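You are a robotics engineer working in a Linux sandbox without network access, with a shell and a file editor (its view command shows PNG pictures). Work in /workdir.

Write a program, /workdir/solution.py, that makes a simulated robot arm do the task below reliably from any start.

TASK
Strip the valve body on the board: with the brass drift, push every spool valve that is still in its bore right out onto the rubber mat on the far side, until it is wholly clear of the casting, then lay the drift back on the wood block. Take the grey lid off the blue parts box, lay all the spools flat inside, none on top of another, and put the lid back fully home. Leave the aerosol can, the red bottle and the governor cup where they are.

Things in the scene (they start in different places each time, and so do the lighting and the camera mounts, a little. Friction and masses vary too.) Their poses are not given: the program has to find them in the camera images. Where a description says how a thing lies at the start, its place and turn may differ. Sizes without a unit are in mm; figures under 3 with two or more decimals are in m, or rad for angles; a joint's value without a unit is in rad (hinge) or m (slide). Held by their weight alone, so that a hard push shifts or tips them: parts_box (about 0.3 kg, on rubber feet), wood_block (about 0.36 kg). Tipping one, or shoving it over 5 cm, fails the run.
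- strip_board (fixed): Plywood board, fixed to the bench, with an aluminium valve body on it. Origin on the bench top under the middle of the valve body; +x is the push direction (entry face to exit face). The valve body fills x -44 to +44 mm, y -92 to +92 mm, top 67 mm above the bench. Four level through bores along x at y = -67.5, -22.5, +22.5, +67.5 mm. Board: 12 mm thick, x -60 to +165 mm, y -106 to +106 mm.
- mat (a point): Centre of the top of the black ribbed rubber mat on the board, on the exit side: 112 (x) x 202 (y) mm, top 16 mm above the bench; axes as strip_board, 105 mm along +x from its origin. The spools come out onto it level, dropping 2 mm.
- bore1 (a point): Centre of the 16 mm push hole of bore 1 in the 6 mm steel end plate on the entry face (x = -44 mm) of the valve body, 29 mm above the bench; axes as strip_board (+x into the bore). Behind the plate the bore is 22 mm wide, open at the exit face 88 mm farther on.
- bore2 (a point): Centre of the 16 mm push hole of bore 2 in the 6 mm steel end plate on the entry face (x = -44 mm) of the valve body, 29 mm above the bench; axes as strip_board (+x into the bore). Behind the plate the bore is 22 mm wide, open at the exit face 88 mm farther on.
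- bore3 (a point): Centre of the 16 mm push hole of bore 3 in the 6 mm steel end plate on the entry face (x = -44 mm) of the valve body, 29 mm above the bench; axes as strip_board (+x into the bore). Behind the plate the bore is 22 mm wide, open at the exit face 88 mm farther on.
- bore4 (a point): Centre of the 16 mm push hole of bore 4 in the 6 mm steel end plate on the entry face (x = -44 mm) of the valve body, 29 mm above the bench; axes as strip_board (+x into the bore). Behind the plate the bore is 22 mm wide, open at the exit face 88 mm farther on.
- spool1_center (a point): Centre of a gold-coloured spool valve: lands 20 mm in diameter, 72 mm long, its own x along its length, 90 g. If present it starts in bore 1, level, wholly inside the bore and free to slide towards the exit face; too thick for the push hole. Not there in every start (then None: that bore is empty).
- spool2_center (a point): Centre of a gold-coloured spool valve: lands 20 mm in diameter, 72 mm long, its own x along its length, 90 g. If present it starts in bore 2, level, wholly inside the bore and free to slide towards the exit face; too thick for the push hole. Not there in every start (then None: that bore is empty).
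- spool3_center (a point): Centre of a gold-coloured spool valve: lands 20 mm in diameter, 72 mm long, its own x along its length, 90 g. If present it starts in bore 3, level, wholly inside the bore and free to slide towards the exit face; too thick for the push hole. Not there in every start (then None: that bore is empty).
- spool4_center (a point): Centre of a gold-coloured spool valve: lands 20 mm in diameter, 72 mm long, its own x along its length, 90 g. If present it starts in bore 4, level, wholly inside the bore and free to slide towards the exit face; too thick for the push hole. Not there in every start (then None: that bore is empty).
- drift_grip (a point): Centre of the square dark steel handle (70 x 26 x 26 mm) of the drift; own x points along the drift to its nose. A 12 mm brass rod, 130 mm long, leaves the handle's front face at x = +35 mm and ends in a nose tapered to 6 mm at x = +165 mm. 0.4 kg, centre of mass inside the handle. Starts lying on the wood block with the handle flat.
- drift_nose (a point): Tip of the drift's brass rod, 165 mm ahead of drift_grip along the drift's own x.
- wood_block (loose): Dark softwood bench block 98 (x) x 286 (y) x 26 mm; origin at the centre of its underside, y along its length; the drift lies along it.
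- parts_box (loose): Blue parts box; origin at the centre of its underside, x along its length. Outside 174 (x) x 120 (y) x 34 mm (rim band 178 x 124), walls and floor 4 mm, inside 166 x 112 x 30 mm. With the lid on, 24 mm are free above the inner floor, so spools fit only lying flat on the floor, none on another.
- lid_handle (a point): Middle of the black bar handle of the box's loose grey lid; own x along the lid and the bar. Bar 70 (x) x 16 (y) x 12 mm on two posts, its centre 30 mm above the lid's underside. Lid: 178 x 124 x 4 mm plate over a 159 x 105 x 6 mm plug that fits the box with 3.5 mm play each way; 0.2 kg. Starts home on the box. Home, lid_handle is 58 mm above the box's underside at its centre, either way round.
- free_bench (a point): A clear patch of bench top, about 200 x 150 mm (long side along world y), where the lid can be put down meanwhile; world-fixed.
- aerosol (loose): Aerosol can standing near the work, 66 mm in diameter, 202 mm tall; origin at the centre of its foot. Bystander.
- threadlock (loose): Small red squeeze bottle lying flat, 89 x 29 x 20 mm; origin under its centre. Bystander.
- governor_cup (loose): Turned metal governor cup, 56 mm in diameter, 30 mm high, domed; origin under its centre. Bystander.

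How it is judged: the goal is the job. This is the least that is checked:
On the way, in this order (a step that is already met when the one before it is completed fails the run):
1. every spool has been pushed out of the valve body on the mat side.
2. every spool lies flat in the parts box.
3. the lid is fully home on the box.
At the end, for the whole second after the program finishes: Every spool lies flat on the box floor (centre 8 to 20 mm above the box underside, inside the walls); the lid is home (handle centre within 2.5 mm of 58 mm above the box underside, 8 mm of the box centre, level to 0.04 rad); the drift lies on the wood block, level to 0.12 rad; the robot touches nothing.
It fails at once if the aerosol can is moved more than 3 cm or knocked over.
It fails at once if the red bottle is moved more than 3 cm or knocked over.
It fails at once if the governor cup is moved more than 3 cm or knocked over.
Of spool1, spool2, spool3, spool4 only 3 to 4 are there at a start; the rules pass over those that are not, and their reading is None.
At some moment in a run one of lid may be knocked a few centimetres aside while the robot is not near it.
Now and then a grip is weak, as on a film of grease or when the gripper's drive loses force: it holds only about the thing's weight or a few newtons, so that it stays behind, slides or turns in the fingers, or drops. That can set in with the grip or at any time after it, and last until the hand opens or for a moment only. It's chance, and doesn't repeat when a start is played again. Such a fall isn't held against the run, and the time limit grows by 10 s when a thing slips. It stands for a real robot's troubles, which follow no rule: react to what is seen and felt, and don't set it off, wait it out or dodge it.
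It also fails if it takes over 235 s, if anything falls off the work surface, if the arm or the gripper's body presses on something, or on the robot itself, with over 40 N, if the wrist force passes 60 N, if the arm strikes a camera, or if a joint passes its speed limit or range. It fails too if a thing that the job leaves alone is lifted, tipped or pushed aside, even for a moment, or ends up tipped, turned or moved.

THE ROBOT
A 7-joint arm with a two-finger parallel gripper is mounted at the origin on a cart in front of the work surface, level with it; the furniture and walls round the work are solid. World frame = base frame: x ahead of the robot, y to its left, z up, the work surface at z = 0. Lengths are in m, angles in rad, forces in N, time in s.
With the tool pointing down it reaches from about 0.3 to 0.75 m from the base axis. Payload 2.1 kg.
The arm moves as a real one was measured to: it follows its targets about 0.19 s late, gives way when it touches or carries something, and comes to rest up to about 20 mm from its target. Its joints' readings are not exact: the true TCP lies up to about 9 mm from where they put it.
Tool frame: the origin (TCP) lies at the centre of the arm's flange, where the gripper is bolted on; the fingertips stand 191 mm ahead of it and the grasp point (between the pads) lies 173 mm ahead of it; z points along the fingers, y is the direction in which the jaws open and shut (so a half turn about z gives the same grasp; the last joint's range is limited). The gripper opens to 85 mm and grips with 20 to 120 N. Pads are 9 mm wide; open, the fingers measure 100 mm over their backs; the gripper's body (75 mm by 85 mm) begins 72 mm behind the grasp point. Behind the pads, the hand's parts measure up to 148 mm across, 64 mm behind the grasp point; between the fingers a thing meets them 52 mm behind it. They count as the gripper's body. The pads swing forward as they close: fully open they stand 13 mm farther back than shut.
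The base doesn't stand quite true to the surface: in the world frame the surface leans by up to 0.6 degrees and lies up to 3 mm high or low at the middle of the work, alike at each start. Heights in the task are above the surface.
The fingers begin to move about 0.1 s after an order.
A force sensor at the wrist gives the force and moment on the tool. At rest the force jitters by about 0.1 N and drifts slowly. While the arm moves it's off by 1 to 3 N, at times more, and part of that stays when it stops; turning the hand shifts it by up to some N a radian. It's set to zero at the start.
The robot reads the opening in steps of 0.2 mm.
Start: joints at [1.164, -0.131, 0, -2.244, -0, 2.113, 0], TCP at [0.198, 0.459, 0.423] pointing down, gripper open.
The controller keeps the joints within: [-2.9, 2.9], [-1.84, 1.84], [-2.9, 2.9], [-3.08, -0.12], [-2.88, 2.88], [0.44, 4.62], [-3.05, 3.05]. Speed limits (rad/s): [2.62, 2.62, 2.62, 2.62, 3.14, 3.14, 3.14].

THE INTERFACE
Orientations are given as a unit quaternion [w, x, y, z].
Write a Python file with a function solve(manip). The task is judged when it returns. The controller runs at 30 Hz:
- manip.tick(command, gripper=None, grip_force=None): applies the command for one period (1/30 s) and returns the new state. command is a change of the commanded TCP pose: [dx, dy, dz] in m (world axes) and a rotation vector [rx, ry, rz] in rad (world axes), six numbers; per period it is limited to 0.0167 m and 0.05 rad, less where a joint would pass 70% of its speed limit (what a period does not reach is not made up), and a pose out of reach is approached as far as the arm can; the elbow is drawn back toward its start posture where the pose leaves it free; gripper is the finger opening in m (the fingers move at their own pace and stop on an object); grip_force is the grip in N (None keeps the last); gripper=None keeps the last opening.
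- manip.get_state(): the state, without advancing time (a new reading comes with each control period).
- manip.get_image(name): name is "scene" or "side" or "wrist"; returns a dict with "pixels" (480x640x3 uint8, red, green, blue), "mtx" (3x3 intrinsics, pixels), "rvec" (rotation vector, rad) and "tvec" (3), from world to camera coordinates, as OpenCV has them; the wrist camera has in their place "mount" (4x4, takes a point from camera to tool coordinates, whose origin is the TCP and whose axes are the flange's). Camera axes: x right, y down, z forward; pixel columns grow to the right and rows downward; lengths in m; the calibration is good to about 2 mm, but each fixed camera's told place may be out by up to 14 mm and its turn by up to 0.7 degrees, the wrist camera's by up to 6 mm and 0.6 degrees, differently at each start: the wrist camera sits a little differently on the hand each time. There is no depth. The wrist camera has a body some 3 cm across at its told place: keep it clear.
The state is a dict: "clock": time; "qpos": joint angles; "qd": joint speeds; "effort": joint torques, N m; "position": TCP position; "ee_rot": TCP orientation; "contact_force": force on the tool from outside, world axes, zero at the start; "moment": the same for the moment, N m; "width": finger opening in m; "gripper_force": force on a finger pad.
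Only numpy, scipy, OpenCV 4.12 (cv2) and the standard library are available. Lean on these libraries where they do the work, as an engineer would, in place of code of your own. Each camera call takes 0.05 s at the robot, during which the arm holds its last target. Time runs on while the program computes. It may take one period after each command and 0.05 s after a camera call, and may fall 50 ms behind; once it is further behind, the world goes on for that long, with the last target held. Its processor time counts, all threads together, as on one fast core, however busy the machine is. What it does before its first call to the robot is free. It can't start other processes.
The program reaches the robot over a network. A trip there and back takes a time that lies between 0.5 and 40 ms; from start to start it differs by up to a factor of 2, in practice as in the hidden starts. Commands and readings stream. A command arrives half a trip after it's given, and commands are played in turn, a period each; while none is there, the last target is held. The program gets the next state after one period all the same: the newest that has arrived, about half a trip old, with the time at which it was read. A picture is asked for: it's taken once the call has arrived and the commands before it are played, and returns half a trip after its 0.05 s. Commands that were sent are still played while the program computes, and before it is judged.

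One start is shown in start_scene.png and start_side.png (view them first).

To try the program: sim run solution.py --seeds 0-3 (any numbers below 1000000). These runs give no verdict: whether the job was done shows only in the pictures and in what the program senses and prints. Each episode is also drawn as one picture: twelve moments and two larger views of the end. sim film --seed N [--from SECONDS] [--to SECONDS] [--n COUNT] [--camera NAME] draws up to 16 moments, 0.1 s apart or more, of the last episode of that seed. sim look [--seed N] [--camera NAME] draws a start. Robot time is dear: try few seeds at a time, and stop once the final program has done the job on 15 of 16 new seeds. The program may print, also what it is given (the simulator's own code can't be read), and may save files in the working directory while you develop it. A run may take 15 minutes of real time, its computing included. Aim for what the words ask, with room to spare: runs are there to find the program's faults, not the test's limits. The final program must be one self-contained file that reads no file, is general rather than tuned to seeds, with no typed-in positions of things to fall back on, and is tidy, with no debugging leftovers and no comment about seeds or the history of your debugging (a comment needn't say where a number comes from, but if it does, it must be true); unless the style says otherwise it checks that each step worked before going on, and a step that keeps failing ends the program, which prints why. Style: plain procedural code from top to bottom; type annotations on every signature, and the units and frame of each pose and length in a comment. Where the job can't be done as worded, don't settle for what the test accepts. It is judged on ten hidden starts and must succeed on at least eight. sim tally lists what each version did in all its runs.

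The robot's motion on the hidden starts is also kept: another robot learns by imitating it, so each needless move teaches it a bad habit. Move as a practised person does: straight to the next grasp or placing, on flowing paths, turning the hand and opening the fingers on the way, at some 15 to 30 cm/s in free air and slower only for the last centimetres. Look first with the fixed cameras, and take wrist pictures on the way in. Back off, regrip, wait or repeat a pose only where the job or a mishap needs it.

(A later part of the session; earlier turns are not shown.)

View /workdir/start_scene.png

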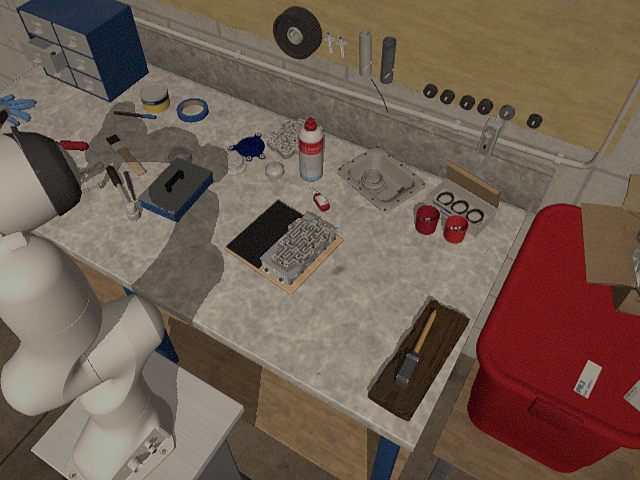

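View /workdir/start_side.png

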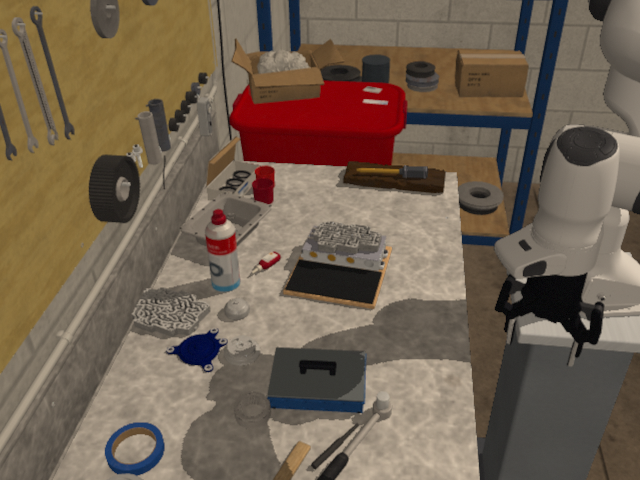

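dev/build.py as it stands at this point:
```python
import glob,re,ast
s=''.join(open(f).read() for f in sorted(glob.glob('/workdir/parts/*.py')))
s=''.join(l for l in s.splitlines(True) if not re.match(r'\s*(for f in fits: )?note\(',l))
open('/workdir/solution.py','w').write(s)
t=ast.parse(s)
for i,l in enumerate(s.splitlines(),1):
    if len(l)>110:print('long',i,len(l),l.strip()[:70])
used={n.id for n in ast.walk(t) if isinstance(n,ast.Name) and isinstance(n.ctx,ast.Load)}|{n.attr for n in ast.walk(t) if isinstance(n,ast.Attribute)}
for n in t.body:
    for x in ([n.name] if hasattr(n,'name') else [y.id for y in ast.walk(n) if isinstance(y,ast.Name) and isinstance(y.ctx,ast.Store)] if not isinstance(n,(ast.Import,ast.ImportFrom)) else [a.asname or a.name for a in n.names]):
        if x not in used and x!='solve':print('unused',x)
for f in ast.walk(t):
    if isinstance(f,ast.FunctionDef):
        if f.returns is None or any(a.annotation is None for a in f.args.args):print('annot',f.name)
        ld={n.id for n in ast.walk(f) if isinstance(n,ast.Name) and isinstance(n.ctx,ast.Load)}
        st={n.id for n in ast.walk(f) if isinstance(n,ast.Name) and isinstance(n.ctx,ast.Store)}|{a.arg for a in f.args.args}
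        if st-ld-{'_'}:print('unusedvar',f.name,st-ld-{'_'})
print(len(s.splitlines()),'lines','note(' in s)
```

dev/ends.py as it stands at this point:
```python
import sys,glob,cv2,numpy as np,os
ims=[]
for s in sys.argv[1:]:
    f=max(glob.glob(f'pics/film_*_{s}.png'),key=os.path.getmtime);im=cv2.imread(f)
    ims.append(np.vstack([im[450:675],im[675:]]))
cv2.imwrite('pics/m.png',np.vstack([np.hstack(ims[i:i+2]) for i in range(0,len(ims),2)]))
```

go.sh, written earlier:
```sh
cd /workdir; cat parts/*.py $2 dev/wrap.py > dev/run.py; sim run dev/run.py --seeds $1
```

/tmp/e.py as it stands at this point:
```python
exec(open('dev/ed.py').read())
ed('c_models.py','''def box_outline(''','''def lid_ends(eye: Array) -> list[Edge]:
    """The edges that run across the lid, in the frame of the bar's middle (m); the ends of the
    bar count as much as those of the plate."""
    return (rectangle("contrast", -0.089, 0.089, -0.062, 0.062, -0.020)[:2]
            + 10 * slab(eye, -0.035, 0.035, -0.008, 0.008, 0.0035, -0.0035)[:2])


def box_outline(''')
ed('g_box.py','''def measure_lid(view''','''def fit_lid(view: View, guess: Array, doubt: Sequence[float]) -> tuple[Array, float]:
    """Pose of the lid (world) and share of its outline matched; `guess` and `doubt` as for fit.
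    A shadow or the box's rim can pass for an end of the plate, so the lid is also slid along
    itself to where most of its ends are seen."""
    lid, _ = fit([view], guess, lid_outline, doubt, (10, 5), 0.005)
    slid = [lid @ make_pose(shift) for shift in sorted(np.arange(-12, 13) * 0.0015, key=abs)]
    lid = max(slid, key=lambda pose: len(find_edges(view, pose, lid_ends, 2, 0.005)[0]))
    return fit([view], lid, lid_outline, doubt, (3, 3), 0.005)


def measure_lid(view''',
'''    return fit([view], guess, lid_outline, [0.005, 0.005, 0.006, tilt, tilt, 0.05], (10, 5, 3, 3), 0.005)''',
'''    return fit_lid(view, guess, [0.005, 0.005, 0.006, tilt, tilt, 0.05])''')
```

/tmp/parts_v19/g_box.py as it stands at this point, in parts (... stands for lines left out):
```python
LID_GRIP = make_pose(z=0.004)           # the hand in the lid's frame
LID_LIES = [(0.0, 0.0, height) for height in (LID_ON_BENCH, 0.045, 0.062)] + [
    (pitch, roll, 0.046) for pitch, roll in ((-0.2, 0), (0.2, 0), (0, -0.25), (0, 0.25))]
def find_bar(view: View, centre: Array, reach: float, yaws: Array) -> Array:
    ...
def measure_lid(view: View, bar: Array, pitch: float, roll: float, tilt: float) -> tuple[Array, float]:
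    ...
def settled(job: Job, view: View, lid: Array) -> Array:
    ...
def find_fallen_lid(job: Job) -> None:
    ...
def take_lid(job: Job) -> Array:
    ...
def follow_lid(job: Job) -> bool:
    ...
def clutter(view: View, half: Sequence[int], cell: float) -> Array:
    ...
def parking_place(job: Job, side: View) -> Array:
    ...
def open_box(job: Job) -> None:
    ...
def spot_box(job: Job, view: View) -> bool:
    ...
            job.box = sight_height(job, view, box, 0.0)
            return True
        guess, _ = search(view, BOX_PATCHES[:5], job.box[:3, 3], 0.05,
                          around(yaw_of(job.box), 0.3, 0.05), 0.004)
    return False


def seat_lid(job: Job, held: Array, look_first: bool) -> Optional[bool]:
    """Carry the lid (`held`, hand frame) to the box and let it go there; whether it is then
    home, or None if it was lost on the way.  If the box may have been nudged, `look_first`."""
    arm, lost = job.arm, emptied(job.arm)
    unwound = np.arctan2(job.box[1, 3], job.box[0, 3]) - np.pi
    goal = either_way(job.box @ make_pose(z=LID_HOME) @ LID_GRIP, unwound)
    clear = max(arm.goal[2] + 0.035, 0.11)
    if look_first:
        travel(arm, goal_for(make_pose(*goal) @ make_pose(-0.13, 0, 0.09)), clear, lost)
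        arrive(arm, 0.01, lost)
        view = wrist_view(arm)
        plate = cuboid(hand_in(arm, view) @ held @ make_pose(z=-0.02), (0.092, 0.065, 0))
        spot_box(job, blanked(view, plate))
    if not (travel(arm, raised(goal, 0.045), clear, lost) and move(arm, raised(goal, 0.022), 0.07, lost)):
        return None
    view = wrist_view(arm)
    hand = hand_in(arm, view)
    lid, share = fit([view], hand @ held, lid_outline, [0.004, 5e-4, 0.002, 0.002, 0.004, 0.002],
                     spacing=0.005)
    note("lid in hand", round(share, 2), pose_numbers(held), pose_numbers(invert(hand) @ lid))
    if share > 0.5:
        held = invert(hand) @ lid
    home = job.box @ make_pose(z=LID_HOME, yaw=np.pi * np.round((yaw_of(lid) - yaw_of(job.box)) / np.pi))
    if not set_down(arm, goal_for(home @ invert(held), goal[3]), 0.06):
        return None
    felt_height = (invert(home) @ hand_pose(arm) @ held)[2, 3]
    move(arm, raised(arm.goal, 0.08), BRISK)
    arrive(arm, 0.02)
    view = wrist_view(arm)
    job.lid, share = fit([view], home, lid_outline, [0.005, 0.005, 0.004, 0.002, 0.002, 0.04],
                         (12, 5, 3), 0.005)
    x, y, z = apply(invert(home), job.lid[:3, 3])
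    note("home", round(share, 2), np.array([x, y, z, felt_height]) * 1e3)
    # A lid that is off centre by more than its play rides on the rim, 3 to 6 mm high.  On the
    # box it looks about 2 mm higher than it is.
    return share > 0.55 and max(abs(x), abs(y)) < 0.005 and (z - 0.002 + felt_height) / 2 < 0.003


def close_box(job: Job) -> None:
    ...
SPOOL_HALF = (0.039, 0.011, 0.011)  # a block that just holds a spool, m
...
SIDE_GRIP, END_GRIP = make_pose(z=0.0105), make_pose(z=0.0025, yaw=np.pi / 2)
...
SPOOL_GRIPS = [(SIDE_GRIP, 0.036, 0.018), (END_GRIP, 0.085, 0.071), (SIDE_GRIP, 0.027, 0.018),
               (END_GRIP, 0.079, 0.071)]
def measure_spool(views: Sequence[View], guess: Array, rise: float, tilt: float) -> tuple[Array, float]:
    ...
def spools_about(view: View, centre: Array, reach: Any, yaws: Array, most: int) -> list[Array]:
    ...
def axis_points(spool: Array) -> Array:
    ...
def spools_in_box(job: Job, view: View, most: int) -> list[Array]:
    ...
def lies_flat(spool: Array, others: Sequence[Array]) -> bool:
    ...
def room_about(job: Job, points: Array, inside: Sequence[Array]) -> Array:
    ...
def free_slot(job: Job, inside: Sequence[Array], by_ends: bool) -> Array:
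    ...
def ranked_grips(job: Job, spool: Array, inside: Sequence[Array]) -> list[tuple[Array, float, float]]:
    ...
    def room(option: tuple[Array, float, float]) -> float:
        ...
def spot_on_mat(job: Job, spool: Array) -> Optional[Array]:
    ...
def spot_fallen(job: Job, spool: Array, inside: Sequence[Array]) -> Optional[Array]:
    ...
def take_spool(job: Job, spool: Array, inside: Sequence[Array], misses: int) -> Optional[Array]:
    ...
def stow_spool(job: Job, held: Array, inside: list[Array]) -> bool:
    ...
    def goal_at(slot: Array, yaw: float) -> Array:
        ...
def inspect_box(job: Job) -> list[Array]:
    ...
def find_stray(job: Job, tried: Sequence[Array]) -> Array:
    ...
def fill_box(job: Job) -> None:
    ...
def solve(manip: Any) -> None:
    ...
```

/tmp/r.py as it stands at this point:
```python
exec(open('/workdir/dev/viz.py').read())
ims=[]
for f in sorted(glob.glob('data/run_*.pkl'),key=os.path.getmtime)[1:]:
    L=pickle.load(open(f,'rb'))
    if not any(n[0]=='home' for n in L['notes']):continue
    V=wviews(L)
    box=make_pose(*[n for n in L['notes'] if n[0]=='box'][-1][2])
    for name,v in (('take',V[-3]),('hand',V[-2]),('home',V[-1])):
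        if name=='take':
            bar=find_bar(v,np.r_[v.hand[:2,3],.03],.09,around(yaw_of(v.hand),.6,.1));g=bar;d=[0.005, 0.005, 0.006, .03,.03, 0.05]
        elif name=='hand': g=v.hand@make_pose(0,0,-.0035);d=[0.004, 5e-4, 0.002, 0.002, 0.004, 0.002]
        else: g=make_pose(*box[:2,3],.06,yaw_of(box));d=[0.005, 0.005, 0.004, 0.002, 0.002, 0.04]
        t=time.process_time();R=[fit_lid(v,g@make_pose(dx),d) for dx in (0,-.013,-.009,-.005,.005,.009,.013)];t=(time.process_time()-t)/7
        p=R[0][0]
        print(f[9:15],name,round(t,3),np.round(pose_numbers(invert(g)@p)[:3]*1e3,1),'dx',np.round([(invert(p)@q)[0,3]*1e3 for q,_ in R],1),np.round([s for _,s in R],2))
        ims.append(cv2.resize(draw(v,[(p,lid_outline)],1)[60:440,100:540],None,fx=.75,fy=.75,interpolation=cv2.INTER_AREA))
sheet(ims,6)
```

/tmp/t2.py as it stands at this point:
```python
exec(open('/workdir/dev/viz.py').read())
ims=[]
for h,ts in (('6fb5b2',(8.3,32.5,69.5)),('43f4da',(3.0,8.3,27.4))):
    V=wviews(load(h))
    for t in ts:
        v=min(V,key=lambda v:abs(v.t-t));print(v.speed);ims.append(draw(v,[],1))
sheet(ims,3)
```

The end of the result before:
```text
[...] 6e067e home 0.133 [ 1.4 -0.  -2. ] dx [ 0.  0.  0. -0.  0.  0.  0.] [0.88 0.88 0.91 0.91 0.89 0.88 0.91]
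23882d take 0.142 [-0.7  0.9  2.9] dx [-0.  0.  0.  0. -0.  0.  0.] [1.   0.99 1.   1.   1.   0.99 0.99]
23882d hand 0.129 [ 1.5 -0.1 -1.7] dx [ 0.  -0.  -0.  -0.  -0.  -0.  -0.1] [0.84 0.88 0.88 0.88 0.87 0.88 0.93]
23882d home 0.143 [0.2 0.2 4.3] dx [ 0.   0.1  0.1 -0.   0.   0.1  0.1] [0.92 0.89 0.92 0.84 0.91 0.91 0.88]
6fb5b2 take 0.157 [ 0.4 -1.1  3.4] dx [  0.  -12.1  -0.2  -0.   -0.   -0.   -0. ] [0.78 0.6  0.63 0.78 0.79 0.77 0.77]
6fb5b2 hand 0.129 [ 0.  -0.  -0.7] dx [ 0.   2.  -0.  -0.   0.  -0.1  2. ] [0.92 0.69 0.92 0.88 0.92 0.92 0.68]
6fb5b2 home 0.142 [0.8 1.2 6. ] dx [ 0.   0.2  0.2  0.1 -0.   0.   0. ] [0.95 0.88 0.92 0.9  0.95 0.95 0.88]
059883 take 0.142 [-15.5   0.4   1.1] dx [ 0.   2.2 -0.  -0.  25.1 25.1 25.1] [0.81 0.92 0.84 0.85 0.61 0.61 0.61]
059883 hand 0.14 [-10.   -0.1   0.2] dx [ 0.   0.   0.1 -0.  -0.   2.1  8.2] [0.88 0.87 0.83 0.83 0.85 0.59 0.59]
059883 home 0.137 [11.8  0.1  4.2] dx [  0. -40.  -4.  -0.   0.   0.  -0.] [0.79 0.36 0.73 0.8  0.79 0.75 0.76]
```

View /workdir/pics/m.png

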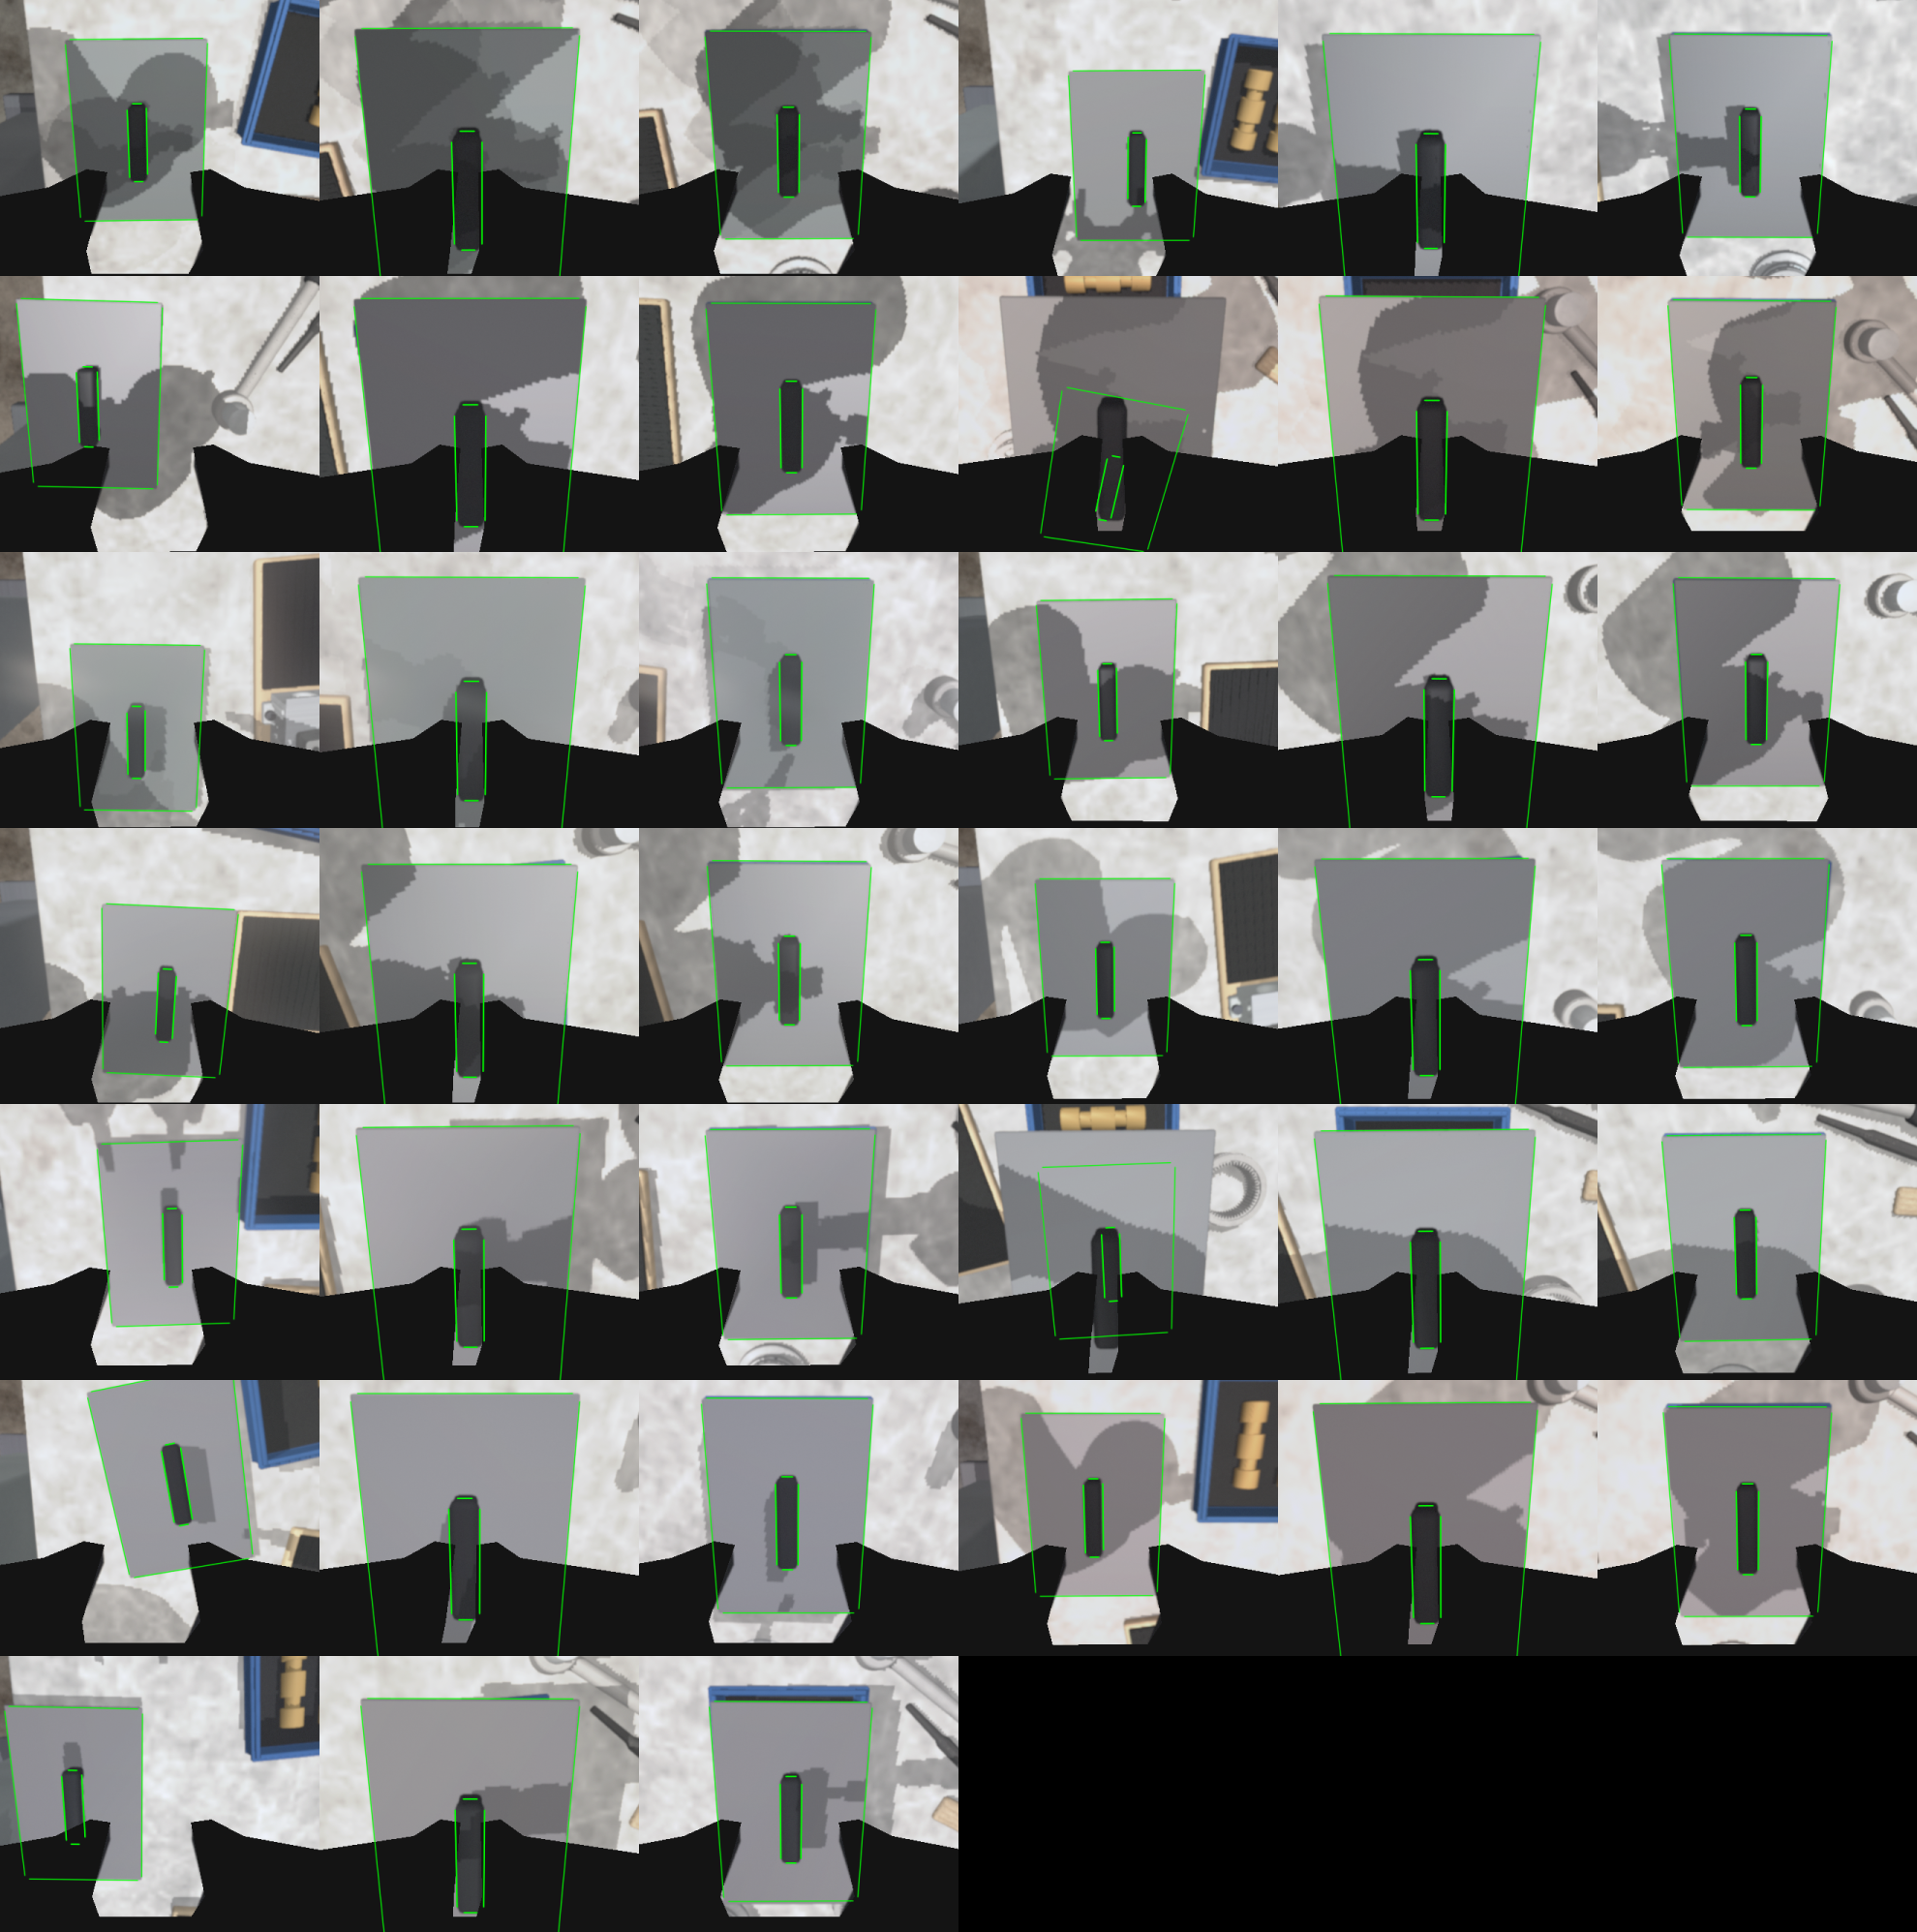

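```bash
cd /workdir && export OPENBLAS_NUM_THREADS=1 && cat > /tmp/e.py <<'E'
exec(open('dev/ed.py').read())
ed('c_models.py','''    """The edges that run across the lid, in the frame of the bar's middle (m); the ends of the
    bar count as much as those of the plate."""''','''    """The ends of the lid's plate and handle bar, in the frame of the bar's middle (m)."""''','+ 10 * slab(eye','+ 4 * slab(eye')
ed('g_box.py','''    lid, _ = fit([view], guess, lid_outline, doubt, (10, 5), 0.005)
    slid = [lid @ make_pose(shift) for shift in sorted(np.arange(-12, 13) * 0.0015, key=abs)]
    lid = max(slid, key=lambda pose: len(find_edges(view, pose, lid_ends, 2, 0.005)[0]))
    return fit([view], lid, lid_outline, doubt, (3, 3), 0.005)
''','''    first = fit([view], guess, lid_outline, doubt, (10, 5, 3), 0.005)
    places = [first[0] @ make_pose(shift) for shift in sorted(np.arange(-16, 17) * 0.0015, key=abs)]
    slid = max(places, key=lambda pose: len(find_edges(view, pose, lid_ends, 2, 0.011)[0]))
    second = fit([view], slid, lid_outline, doubt, (6, 3), 0.005)
    return max(first, second, key=lambda pair: pair[1])
''',
'''    lid, share = fit([view], hand @ held, lid_outline, [0.004, 5e-4, 0.002, 0.002, 0.004, 0.002],
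                     spacing=0.005)
''','''    lid, share = fit_lid(view, hand @ held, [0.004, 5e-4, 0.002, 0.002, 0.004, 0.002])
''',
'''    job.lid, share = fit([view], home, lid_outline, [0.005, 0.005, 0.004, 0.002, 0.002, 0.04],
                         (12, 5, 3), 0.005)
''','''    job.lid, share = fit_lid(view, home, [0.005, 0.005, 0.004, 0.002, 0.002, 0.04])
''',
'''    note("home", round(share, 2), np.array([x, y, z, felt_height]) * 1e3)''','''    note("home", round(share, 2), np.array([x, y, z, felt_height]) * 1e3, rim_shows(job, view))''',
'''    return share > 0.55 and max(abs(x), abs(y)) < 0.005 and (z - 0.002 + felt_height) / 2 < 0.003
''','''    return (share > 0.55 and max(abs(x), abs(y)) < 0.004 and (z - 0.002 + felt_height) / 2 < 0.003
            and not rim_shows(job, view))
''',
'''def seat_lid(''','''def rim_shows(job: Job, view: View) -> bool:
    """Whether a wrist view from above shows more of the box's blue rim than the lid's play allows."""
    sides = rectangle("blue", -0.084, 0.084, -0.057, 0.057, 0.036, corner=0.01)
    points = apply(job.box, np.array([np.linspace(start, end, 20) for _, start, end, _ in sides]))
    blue = shade(colours_at(view, project(view, points)), "blue") > 0.5
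    return bool(blue.mean(axis=1).max() > 0.3)


def seat_lid(''')
E
python3 /tmp/e.py; cat >> /tmp/r.py <<'E'
E
sed -i 's|^        ims.append(cv2.resize.*|        if name=="home":\n            class J:pass\n            out=[]\n            for dx,dy in ((0,0),(.002,0),(-.002,0),(0,.002),(0,-.002),(.006,0),(-.006,0),(0,.006),(0,-.006)):\n                J.box=make_pose(*box[:2,3],box[2,3]-.002,yaw_of(box))@make_pose(dx,dy);out.append(int(rim_shows(J,v)))\n            print("      rim",out)|; s|^sheet(ims,6)||' /tmp/r.py; python3 /tmp/r.py
```

```text
6fe5d1 take 0.155 [ 0.6 -0.5  2.6] dx [ 0.  0. -0.  0.  0. -0. -0.] [0.94 0.97 0.93 0.89 0.93 0.97 0.91]
6fe5d1 hand 0.152 [-0.8  0.1 -2.1] dx [ 0.   3.6 -0.   0.   2.1 -0.  -0. ] [0.9  0.68 0.87 0.82 0.69 0.87 0.89]
6fe5d1 home 0.139 [0.8 0.5 0.3] dx [-0. -0. -0.  0.  0.  0. -0.] [0.91 0.91 0.91 0.88 0.91 0.91 0.9 ]
      rim [0, 0, 0, 0, 0, 0, 0, 0, 0]
f6c592 take 0.155 [-1.  -0.6  3.9] dx [ 0.  -0.1 -0.  -0.  -0.   0.  -0. ] [0.85 0.79 0.85 0.85 0.85 0.8  0.82]
f6c592 hand 0.16 [ 0.2 -0.1 -4.6] dx [-0.   0.   0.   0.1  0.   0.   0. ] [0.76 0.74 0.73 0.81 0.76 0.73 0.71]
f6c592 home 0.137 [0.4 0.  2.7] dx [ 0.  0.  0. -0.  0.  0. -0.] [0.87 0.83 0.82 0.84 0.83 0.85 0.82]
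      rim [0, 0, 0, 0, 0, 0, 0, 0, 0]
7b06c1 take 0.145 [-0.5 -0.2  4.2] dx [ 0.  0. -0. -0. -0.  0. -0.] [0.76 0.78 0.8  0.73 0.77 0.76 0.73]
7b06c1 hand 0.151 [ 1.  -0.1  0.8] dx [ 0. -0. -0. -0. -0. -0. -0.] [0.82 0.84 0.88 0.82 0.87 0.82 0.83]
7b06c1 home 0.14 [0.5 0.8 0.7] dx [ 0.  0.  0. -0. -0.  0.  0.] [0.92 0.91 0.91 0.92 0.93 0.92 0.91]
      rim [0, 0, 0, 0, 0, 0, 0, 0, 0]
de199a take 0.156 [2.1 5.7 4.3] dx [ 0.  -1.1 -1.3 -1.3  0.1  0.2 -1.3] [0.12 0.09 0.13 0.1  0.1  0.11 0.1 ]
de199a hand 0.137 [-1.7 -0.2  1.9] dx [ 0.  -0.  -0.   0.  -0.  -0.  16.9] [0.88 0.84 0.88 0.83 0.88 0.84 0.63]
de199a home 0.134 [ 0.2 -0.9  0.4] dx [ 0.  0.  0.  0. -0.  0.  0.] [0.89 0.87 0.92 0.88 0.89 0.87 0.89]
      rim [0, 0, 0, 0, 0, 0, 1, 0, 0]
8f37d5 take 0.151 [-0.8  1.1  2.5] dx [-0.  0. -0. -0.  0.  0.  0.] [0.92 0.93 0.93 0.92 0.92 0.95 0.92]
8f37d5 hand 0.133 [-0.7 -0.  -1.6] dx [ 0. -0. -0.  0.  0.  0.  0.] [0.85 0.82 0.81 0.84 0.78 0.78 0.83]
8f37d5 home 0.149 [ 0.  -0.4  2. ] dx [ 0. -0. -0. -0.  0. -0. -0.] [0.86 0.85 0.85 0.84 0.85 0.84 0.85]
      rim [0, 0, 0, 0, 0, 0, 0, 0, 0]
cd2bca take 0.154 [-0.5 -0.2  2.9] dx [ 0. -0. -0. -0.  0. -0. -0.] [0.92 0.93 0.94 0.92 0.92 0.93 0.92]
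cd2bca hand 0.136 [-0.9 -0.1 -2.6] dx [  0.   -0.   -0.   -0.   -0.  -10.2  -0. ] [0.85 0.93 0.87 0.87 0.85 0.57 0.87]
cd2bca home 0.146 [0.3 0.6 3.1] dx [ 0. -0. -0.  0. -0.  0. -0.] [0.9  0.92 0.92 0.92 0.91 0.91 0.92]
      rim [0, 0, 0, 0, 0, 0, 0, 0, 0]
b1feb7 take 0.155 [-1.4  0.   4.2] dx [-0. -0. -0. -0.  0. -0.  0.] [0.94 0.94 0.94 0.93 0.93 0.93 0.93]
b1feb7 hand 0.139 [-1.3 -0.1 -3.5] dx [ 0.  -0.  -0.  -0.   0.  -0.  -0.1] [0.87 0.89 0.87 0.9  0.87 0.87 0.88]
b1feb7 home 0.156 [-1.2  0.2  3.6] dx [-0.   0.   0.2  0.1  0.2  1.4  1.2] [0.84 0.89 0.89 0.86 0.85 0.89 0.85]
      rim [0, 0, 0, 0, 0, 0, 0, 0, 0]
b31fb2 take 0.155 [ 0.3 -0.6  3. ] dx [ 0.  -0.2 -0.1 -0.   0.  -0.1 -0. ] [0.91 0.85 0.92 0.94 0.91 0.89 0.88]
b31fb2 hand 0.143 [-0.9 -0.  -1.8] dx [ 0.  0.  0. -0. -0. -0.  0.] [0.93 0.91 0.92 0.93 0.93 0.92 0.93]
b31fb2 home 0.145 [0.1 0.1 5.3] dx [-0.   0.   0.  -0.  -0.   0.1 -0. ] [0.84 0.85 0.82 0.81 0.84 0.84 0.82]
      rim [0, 0, 0, 0, 0, 0, 0, 0, 0]
43f4da take 0.15 [-1.7 -0.5  1.8] dx [ 0.  -0.4 -0.4 -0.4  0.  -0.1 -0. ] [0.84 0.82 0.84 0.8  0.86 0.83 0.81]
43f4da hand 0.135 [-0.7  0.2 -0.9] dx [-0.  -0.1 -0.1 -0.1 -0.1 -0.2 -0.1] [0.76 0.73 0.65 0.73 0.69 0.65 0.74]
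43f4da home 0.131 [0.3 0.3 1.2] dx [ 0.  0.  0. -0.  0.  0.  0.] [0.89 0.81 0.83 0.82 0.84 0.83 0.83]
      rim [0, 0, 0, 0, 0, 0, 0, 0, 0]
6e067e take 0.172 [-2.7 -2.6  3. ] dx [ 0.  -0.1 -1.  -1.3 -1.  -1.3 -0.6] [0.17 0.2  0.17 0.17 0.15 0.2  0.17]
6e067e hand 0.147 [ 0.9  0.1 -2.3] dx [ 0.  -0.  -0.  -0.  -0.   7.3 -0. ] [0.91 0.88 0.91 0.9  0.89 0.72 0.9 ]
6e067e home 0.146 [ 1.4 -0.  -2. ] dx [-0. -0. -0. -0. -0. -0. -0.] [0.92 0.89 0.88 0.91 0.9  0.96 0.88]
      rim [0, 0, 0, 0, 0, 0, 0, 0, 0]
23882d take 0.149 [-0.7  0.9  2.9] dx [ 0.  -0.1 -0.   0.   0.  -0.1 -0.1] [1.   0.98 1.   1.   1.   0.98 0.98]
23882d hand 0.135 [ 1.5 -0.1 -1.8] dx [ 0. -0. -0. -0. -0. -0. -0.] [0.87 0.85 0.93 0.87 0.87 0.87 0.94]
23882d home 0.144 [0.3 0.2 4.4] dx [ 0. -0. -0. -0.  0. -0.  0.] [0.89 0.89 0.89 0.93 0.93 0.89 0.89]
      rim [0, 0, 0, 0, 0, 0, 1, 0, 0]
6fb5b2 take 0.152 [ 0.4 -1.1  3.4] dx [-0.  -0.2 -0.1 -0.  -0.  -0.1 -0. ] [0.78 0.66 0.76 0.78 0.77 0.76 0.78]
6fb5b2 hand 0.128 [ 0.  -0.  -0.8] dx [ 0. -0. -0. -0.  0. -0. -0.] [0.94 0.92 0.93 0.93 0.94 0.94 0.93]
6fb5b2 home 0.148 [0.8 1.2 6.2] dx [ 0.   0.1  0.1 -1.6  0.   0.   0. ] [0.85 0.81 0.8  0.83 0.85 0.76 0.78]
      rim [0, 0, 0, 0, 0, 0, 1, 0, 0]
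059883 take 0.151 [-13.3   0.5   1.6] dx [-0. -0. -0. -0.  0.  0. -0.] [0.82 0.84 0.84 0.82 0.83 0.88 0.88]
059883 hand 0.139 [-10.   -0.1  -0.1] dx [ 0.   0.   0.1 -0.   0.  -0.   0. ] [0.77 0.88 0.89 0.88 0.88 0.84 0.88]
059883 home 0.133 [11.8  0.1  4.4] dx [  0.  -10.8  -3.9   0.    0.    0.    0. ] [0.76 0.68 0.72 0.78 0.75 0.78 0.78]
      rim [1, 1, 1, 1, 1, 0, 0, 1, 1]
```

```bash
cd /workdir && export OPENBLAS_NUM_THREADS=1 && cat > /tmp/e.py <<'E'
exec(open('dev/ed.py').read())
s=open('parts/g_box.py').read()
a=s.index('def rim_shows(');b=s.index('def seat_lid(')
s=s[:a]+'''def bare_rim(job: Job, view: View) -> float:
    """Greatest width (m) of blue that a wrist view from above the box shows along a side of the lid."""
    widths, spacing = [], 0.0005
    for _, start, end, inward in rectangle("blue", -0.089, 0.089, -0.062, 0.062, 0.034, corner=0.02):
        band = np.linspace(start, end, 15)[:, None] + np.outer(np.arange(-30, 31) * spacing, inward)
        blue = shade(colours_at(view, project(view, apply(job.box, band))), "blue") > 0.5
        widths.append(np.percentile(blue.sum(axis=1), 70) * spacing)
    return float(max(widths))


'''+s[b:]
s=s.replace('and not rim_shows(job, view))','and bare_rim(job, view) < 0.005)').replace('rim_shows(job, view))','bare_rim(job, view))')
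s=s.replace('''    second = fit([view], slid, lid_outline, doubt, (6, 3), 0.005)
''','''    second = first if slid is places[0] else fit([view], slid, lid_outline, doubt, (6, 3), 0.005)
''')
open('parts/g_box.py','w').write(s)
E
python3 /tmp/e.py; sed -i 's/int(rim_shows(J,v))/round(bare_rim(J,v)*1e3,1)/' /tmp/r.py; python3 /tmp/r.py | grep -v "take"
```

```text
6fe5d1 hand 0.138 [-0.8  0.1 -2. ] dx [-0.   3.6 -0.  -0.   2.1 -0.  -0. ] [0.89 0.68 0.87 0.8  0.69 0.87 0.89]
6fe5d1 home 0.123 [0.8 0.5 0.3] dx [-0. -0. -0. -0.  0.  0. -0.] [0.91 0.91 0.91 0.88 0.9  0.91 0.9 ]
      rim [1.5, 1.5, 1.5, 1.5, 1.5, 1.5, 1.5, 1.5, 1.4]
f6c592 hand 0.138 [ 0.2 -0.1 -4.6] dx [-0.  0.  0. -0.  0.  0.  0.] [0.76 0.74 0.73 0.76 0.76 0.73 0.71]
f6c592 home 0.132 [0.4 0.  2.7] dx [ 0.  0.  0.  0.  0.  0. -0.] [0.87 0.83 0.82 0.82 0.83 0.85 0.82]
      rim [1.5, 1.5, 1.5, 1.5, 1.5, 1.5, 1.5, 1.5, 1.5]
7b06c1 hand 0.135 [ 1.  -0.1  0.8] dx [ 0. -0. -0. -0. -0. -0. -0.] [0.82 0.84 0.88 0.82 0.87 0.82 0.83]
7b06c1 home 0.132 [0.5 0.8 0.7] dx [ 0. -0.  0. -0. -0.  0.  0.] [0.9  0.91 0.91 0.91 0.88 0.9  0.91]
      rim [0.5, 0.5, 0.5, 0.5, 0.5, 0.5, 0.5, 0.5, 0.5]
de199a hand 0.15 [-1.7 -0.2  1.8] dx [ 0.   0.   0.   0.   0.   0.  16.9] [0.84 0.84 0.88 0.82 0.88 0.84 0.63]
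de199a home 0.145 [ 0.2 -0.9  0.4] dx [ 0.  0.  0.  0.  0. -0.  0.] [0.89 0.87 0.92 0.88 0.88 0.87 0.89]
      rim [1.5, 1.5, 1.5, 1.5, 1.5, 1.5, 1.5, 1.5, 1.5]
8f37d5 hand 0.159 [-0.7 -0.  -1.6] dx [ 0. -0. -0.  0.  0.  0.  0.] [0.85 0.82 0.81 0.84 0.78 0.78 0.83]
8f37d5 home 0.145 [ 0.  -0.4  1.8] dx [ 0. -0. -0. -0.  0. -0. -0.] [0.84 0.85 0.85 0.82 0.85 0.84 0.85]
      rim [0.0, 0.0, 0.0, 0.0, 0.0, 0.0, 0.0, 0.0, 0.0]
cd2bca hand 0.142 [-0.9 -0.1 -2.6] dx [  0.   -0.   -0.   -0.   -0.  -10.2  -0. ] [0.85 0.93 0.87 0.87 0.85 0.57 0.87]
cd2bca home 0.138 [0.3 0.6 3.1] dx [ 0. -0. -0.  0. -0. -0. -0.] [0.9  0.92 0.92 0.91 0.91 0.87 0.92]
      rim [0.0, 0.0, 0.0, 0.0, 0.0, 0.0, 0.0, 0.0, 0.0]
b1feb7 hand 0.134 [-1.4 -0.1 -3.5] dx [-0. -0. -0.  0.  0. -0. -0.] [0.86 0.89 0.87 0.9  0.84 0.87 0.88]
b1feb7 home 0.142 [-1.1  0.2  3.6] dx [ 0.  -0.1  0.1 -0.   1.   1.3  1.1] [0.83 0.89 0.89 0.86 0.81 0.89 0.85]
      rim [0.5, 0.5, 0.5, 1.0, 0.5, 0.5, 0.5, 0.9, 0.5]
b31fb2 hand 0.134 [-0.9 -0.  -1.8] dx [ 0.  0.  0. -0. -0. -0.  0.] [0.93 0.91 0.92 0.93 0.93 0.92 0.93]
b31fb2 home 0.129 [0.1 0.1 5.3] dx [-0.   0.   0.  -0.   0.   0.1  0.1] [0.84 0.85 0.82 0.81 0.84 0.84 0.8 ]
      rim [0.0, 0.0, 0.0, 0.0, 0.0, 0.0, 0.4, 0.0, 0.0]
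43f4da hand 0.153 [-0.7  0.2 -0.7] dx [ 0.  -0.1 -0.1 -0.2 -0.1 -0.2 -0.1] [0.72 0.73 0.65 0.63 0.69 0.65 0.74]
43f4da home 0.148 [0.3 0.3 1.3] dx [ 0.   0.   0.  -0.7  0.   0.   0. ] [0.78 0.81 0.83 0.8  0.8  0.83 0.83]
      rim [1.0, 1.0, 1.0, 1.0, 1.0, 1.0, 1.0, 1.0, 1.0]
6e067e hand 0.15 [ 0.8  0.1 -2.3] dx [ 0.  -0.  -0.  -0.  -0.   7.3 -0. ] [0.87 0.88 0.91 0.9  0.89 0.72 0.9 ]
6e067e home 0.142 [ 1.4 -0.  -2. ] dx [-0. -0. -0. -0. -0. -0. -0.] [0.92 0.89 0.88 0.91 0.9  0.96 0.88]
      rim [1.5, 1.5, 1.5, 1.5, 1.5, 1.5, 1.5, 1.5, 1.9]
23882d hand 0.144 [ 1.4 -0.1 -1.7] dx [ 0. -0. -0. -0. -0. -0. -0.] [0.84 0.85 0.93 0.87 0.87 0.87 0.94]
23882d home 0.153 [0.3 0.2 4.4] dx [ 0. -0. -0. -0.  0. -0.  0.] [0.89 0.89 0.89 0.93 0.93 0.89 0.89]
      rim [1.5, 1.5, 1.5, 1.5, 1.5, 1.5, 1.5, 1.5, 1.5]
6fb5b2 hand 0.131 [ 0.  -0.  -0.8] dx [ 0. -0. -0. -0.  0. -0. -0.] [0.94 0.92 0.93 0.93 0.89 0.94 0.93]
6fb5b2 home 0.136 [0.9 1.2 6.4] dx [ 0.   0.  -0.  -1.7  0.   0.   0. ] [0.73 0.81 0.8  0.65 0.77 0.71 0.75]
      rim [2.5, 2.5, 2.5, 2.5, 2.5, 2.5, 2.5, 2.5, 2.5]
059883 hand 0.124 [-10.   -0.1  -0.1] dx [ 0.  0.  0. -0.  0. -0.  0.] [0.77 0.88 0.88 0.88 0.88 0.84 0.88]
059883 home 0.135 [11.8  0.1  4.4] dx [  0.  -10.8  -3.9   0.    0.    0.    0. ] [0.76 0.68 0.72 0.78 0.75 0.78 0.78]
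      rim [8.0, 8.0, 8.0, 8.0, 8.0, 8.0, 8.0, 8.0, 8.0]
```

```bash
cd /workdir && sed -i 's/second = first if slid is places\[0\] else fit(/second = fit(/; s/bare_rim(job, view) < 0.005)/bare_rim(job, view) < 0.0045)/' parts/g_box.py && python3 dev/build.py && cat > /tmp/mis.py <<'E'

_sd=set_down
_n=[0]
def set_down(arm,goal,opening):
    if opening==0.06:
        _n[0]+=1
        if _n[0]==1: goal=goal+np.r_[make_pose(*goal)[:3,0]*0.009,0,0,0]
    return _sd(arm,goal,opening)
E
bash dev/go.sh 311 /tmp/mis.py | grep -v "rings\|push\|in box\|cal \|sight\|spool" ; python3 dev/ends.py 311 311
```

View /workdir/pics/m.png

```text
unusedvar pad_outline {'_eye'}
unusedvar ring_outline {'_eye'}
1809 lines False
seed 311: ran (80.19 s, 1.47 s of it while the program computed)
  peaks (forces smoothed over 0.04 s; joint_speed as a share of its limit): {'wrist_N': 5.89, 'joint_speed': 0.52}
  printed:
    0 bores [0.67 0.8  0.73 0.66]
    4.9 drift high 0.7966101694915254 [ 0.4948 -0.3271  0.0406  0.2041 -0.0011  0.0033]
    5.4 drift low 0.864406779661017 [-0.2601  0.0127  0.0403 -1.3453 -0.0001  0.    ]
    6.8 grasp 0.021442000000000003 [-0.1131 -0.9055  0.9285]
    6.8 held 0.9148936170212766 [-0.0141 -0.     -0.0102 -0.0036 -0.0035  0.    ]
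    8.9 pitches [0.0972 0.0972 0.0972 0.0972 0.025  0.025 ]
    28.1 down [-0.6826  0.0704  1.3027] [ 0.2117  0.4434 -0.4093]
    29.0 laid 0.96875 [ 0.0013  0.0007  0.0025 -0.     -0.0118  0.    ]
    32.0 lid 0.97 [ 0.4138 -0.0256  0.0605 -1.4074 -0.0036  0.0093]
    33.7 grasp 0.012835000000000001 [ 0.9293 -1.0388  0.701 ]
    33.7 park 0.2146279603937175 [0.375  0.24   0.     1.5708 0.     0.    ]
    36.6 down [-0.3297 -1.4401  0.7906] [ 0.2661  0.3513 -0.1715]
    40.2 grasp 0.01661 [0.1339 1.6369 1.1753]
    42.0 box 0.74 [0.5563 0.3472 0.0046 0.1232 0.003  0.001 ]
    42.9 down [-0.2688 -0.4753  1.0853] [ 0.09   -0.9594 -1.0134]
    46.6 grasp 0.01661 [-0.0829  0.0971  1.0769]
    48.3 box 0.8 [0.5568 0.3469 0.0033 0.1207 0.0012 0.0036]
    49.4 down [ 0.5274 -1.1665  1.2704] [-0.1027  0.5068 -0.2392]
    53.0 grasp 0.01661 [ 0.3737 -0.0415  1.2359]
    54.7 box 0.79 [ 0.557   0.3482  0.0024  0.1211 -0.0027  0.0031]
    55.7 down [ 0.2036 -1.5821  1.0155] [ 0.3973 -0.2712 -0.8528]
    59.4 grasp 0.01661 [-0.0145 -0.2949  1.4885]
    61.1 box 0.77 [ 0.5569  0.3478  0.0022  0.1204 -0.0058  0.0029]
    62.2 down [ 0.6624 -1.6259  1.1816] [-0.7314 -0.2585 -0.3834]
    63.4 box 0.95 [ 0.5558  0.3486  0.0003  0.1209 -0.0059  0.0118]
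    64.8 lid 0.87 [ 0.2871  0.2077  0.0302 -3.0978 -0.0062 -0.0017]
    66.7 grasp 0.012835000000000001 [ 1.0655  0.9677 -0.2137]
    69.1 lid in hand 0.93 [-0.001   0.     -0.0038  3.1416 -0.0017  0.    ] [-0.0014 -0.     -0.0031 -3.141  -0.0014  0.0005]
    70.2 down [ 0.5939 -0.0144  4.2651] [ 0.6221 -0.5289  3.7206]
    71.5 home 0.79 [-9.4795 -0.2407  3.3683 -2.3892] 0.0055
    the lid is not home; placing it again
    72.2 lid 0.94 [ 0.415  -0.0158  0.0628 -1.4067  0.016   0.0059]
    73.8 grasp 0.012986000000000001 [-0.1879  0.1062  1.4792]
    75.5 box 0.81 [ 0.5559  0.3476  0.0024  0.1191 -0.0021  0.0065]
    76.5 lid in hand 0.8 [-0.0002  0.     -0.0055 -3.1416  0.0001  0.    ] [ 0.0007 -0.0001 -0.0016 -3.141   0.0028  0.0001]
    77.3 down [-0.0569 -0.0841  1.8772] [-0.3832 -0.5943  0.0501]
    78.7 home 0.94 [2.5157 0.8295 0.6177 0.9619] 0.002
    log 059883
seed 311 drawn, picture: /workdir/pics/film_51_311.png
1 run
```

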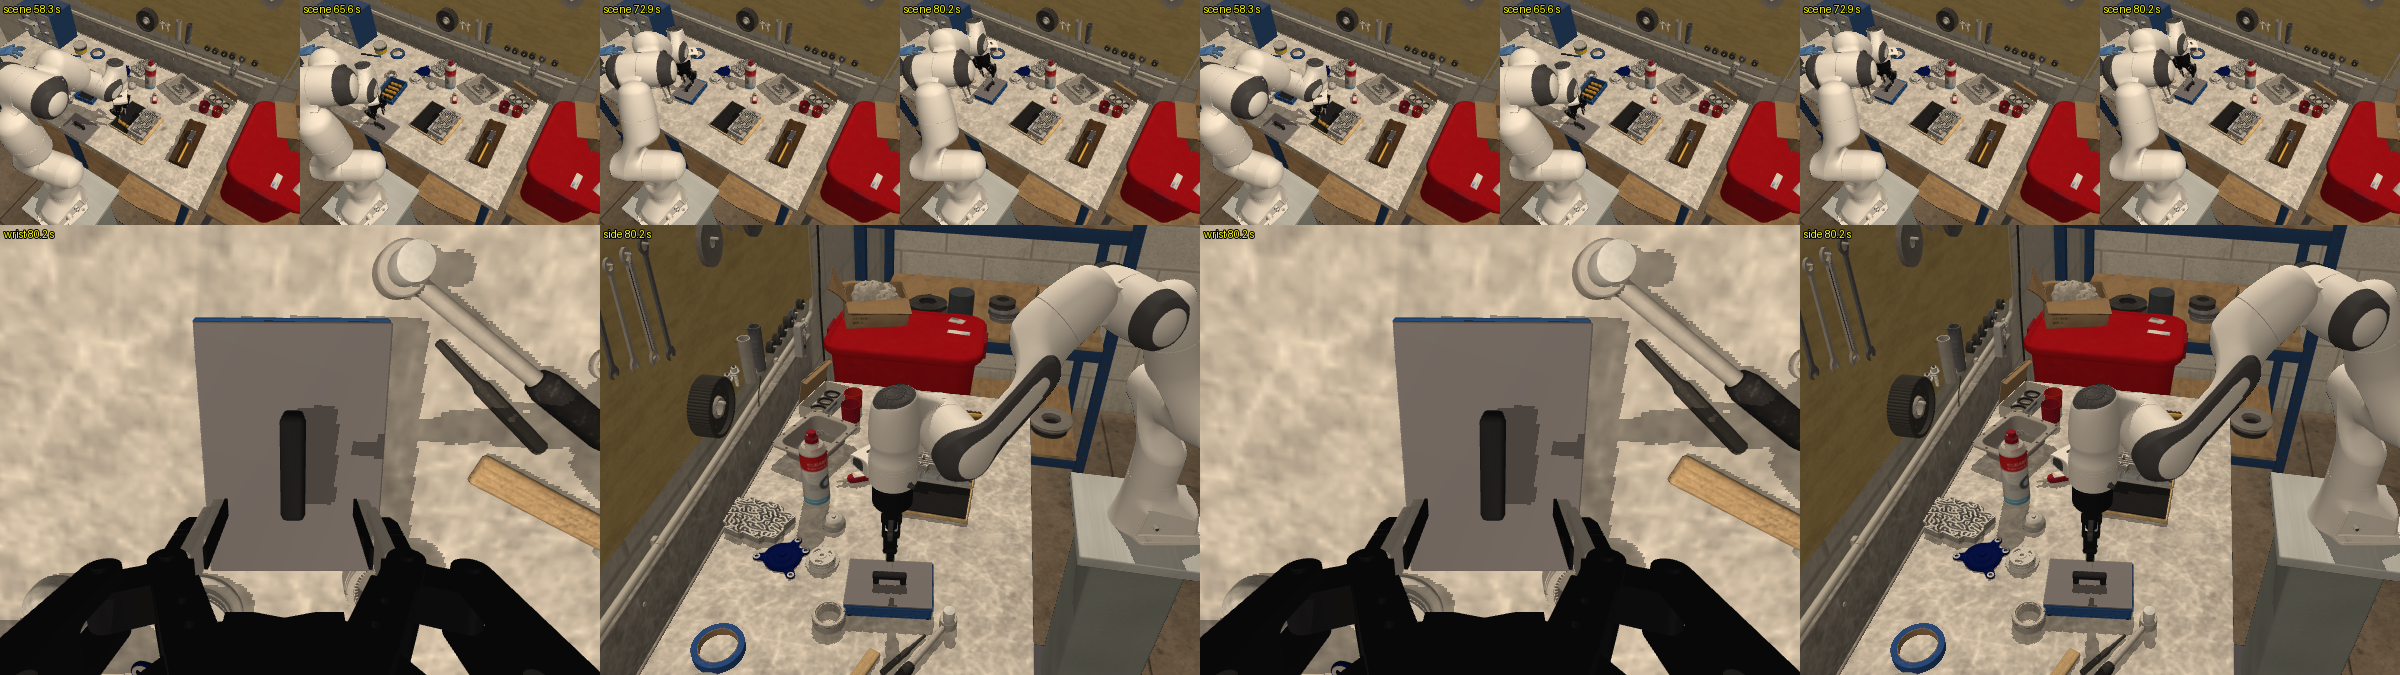

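```bash
cd /workdir && export OPENBLAS_NUM_THREADS=1 && cat > /tmp/r2.py <<'E'
exec(open('/workdir/dev/viz.py').read())
for f in sorted(glob.glob('data/run_*.pkl'),key=os.path.getmtime)[1:]:
    L=pickle.load(open(f,'rb'));N=L['notes']
    for i,n in enumerate(N):
        if n[0]=='home':
            d=[m for m in N[:i] if m[0]=='down'][-1]
            print(f[9:15],'down',np.round(d[1],1),np.round(d[2],1),'home',np.round(n[2],1))
L=load('059883');curves(L,69,72)
E
python3 /tmp/r2.py
```

```text
6fe5d1 down [0.7 0.6 1.6] [ 0.3  1.3 -0.2] home [-0.5  0.8  2.6  0.9]
f6c592 down [0.2 0.2 1.6] [-0.1 -0.5 -0.1] home [-1.1  0.3  3.5  0.7]
7b06c1 down [-0.1  1.4  2.2] [-0.4  0.9  1. ] home [-0.7  1.1  2.2 -0.9]
de199a down [-0.1 -1.4  1.6] [-0.1  0.5 -0.1] home [ 0.4 -0.8  1.8 -1.1]
8f37d5 down [0.2 0.6 1.1] [ 0.2  0.8 -0.7] home [-0.2 -0.3  1.9  0.7]
cd2bca down [1.1 1.  1.5] [-0.5 -0.3  0.6] home [0.2 0.8 2.7 0.3]
b1feb7 down [0.6 0.5 1.4] [ 0.1 -0.1 -0.4] home [-1.2  0.7  2.5  1. ]
b31fb2 down [-0.1  0.6  1.8] [-0.9 -0.5  0.3] home [0.2 0.4 4.  0.7]
43f4da down [0.9 0.  2.7] [-0.6 -0.8  2. ] home [ 0.8  0.7  2.  -0.1]
6e067e down [ 0.3 -1.2  1.5] [ 0.9 -0.7 -0.2] home [ 1.5  0.   0.2 -0.3]
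23882d down [0.  0.7 1.4] [ 0.1 -0.4  0.2] home [0.3 0.4 3.6 1.2]
6fb5b2 down [0.6 0.8 3.8] [ 0.8 -0.5  0.5] home [ 0.9  1.2  6.4 -1. ]
059883 down [ 0.6 -0.   4.3] [ 0.6 -0.5  3.7] home [-9.5 -0.2  3.4 -2.4]
059883 down [-0.1 -0.1  1.9] [-0.4 -0.6  0.1] home [2.5 0.8 0.6 1. ]
```

```bash
cd /workdir && sed -i 's/max(abs(x), abs(y)) < 0.004 and/max(abs(x), abs(y)) < 0.0032 and/; s/bare_rim(job, view) < 0.0045)/bare_rim(job, view) < 0.0033)/' parts/g_box.py && python3 dev/build.py && grep -n "def seat_lid" -A40 solution.py && sim run solution.py --seeds 400-403 && python3 dev/ends.py 400 401 402 403; sim tally | tail -1
```

View /workdir/pics/m.png

```text
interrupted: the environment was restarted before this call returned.
```

```text
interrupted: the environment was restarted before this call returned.
```

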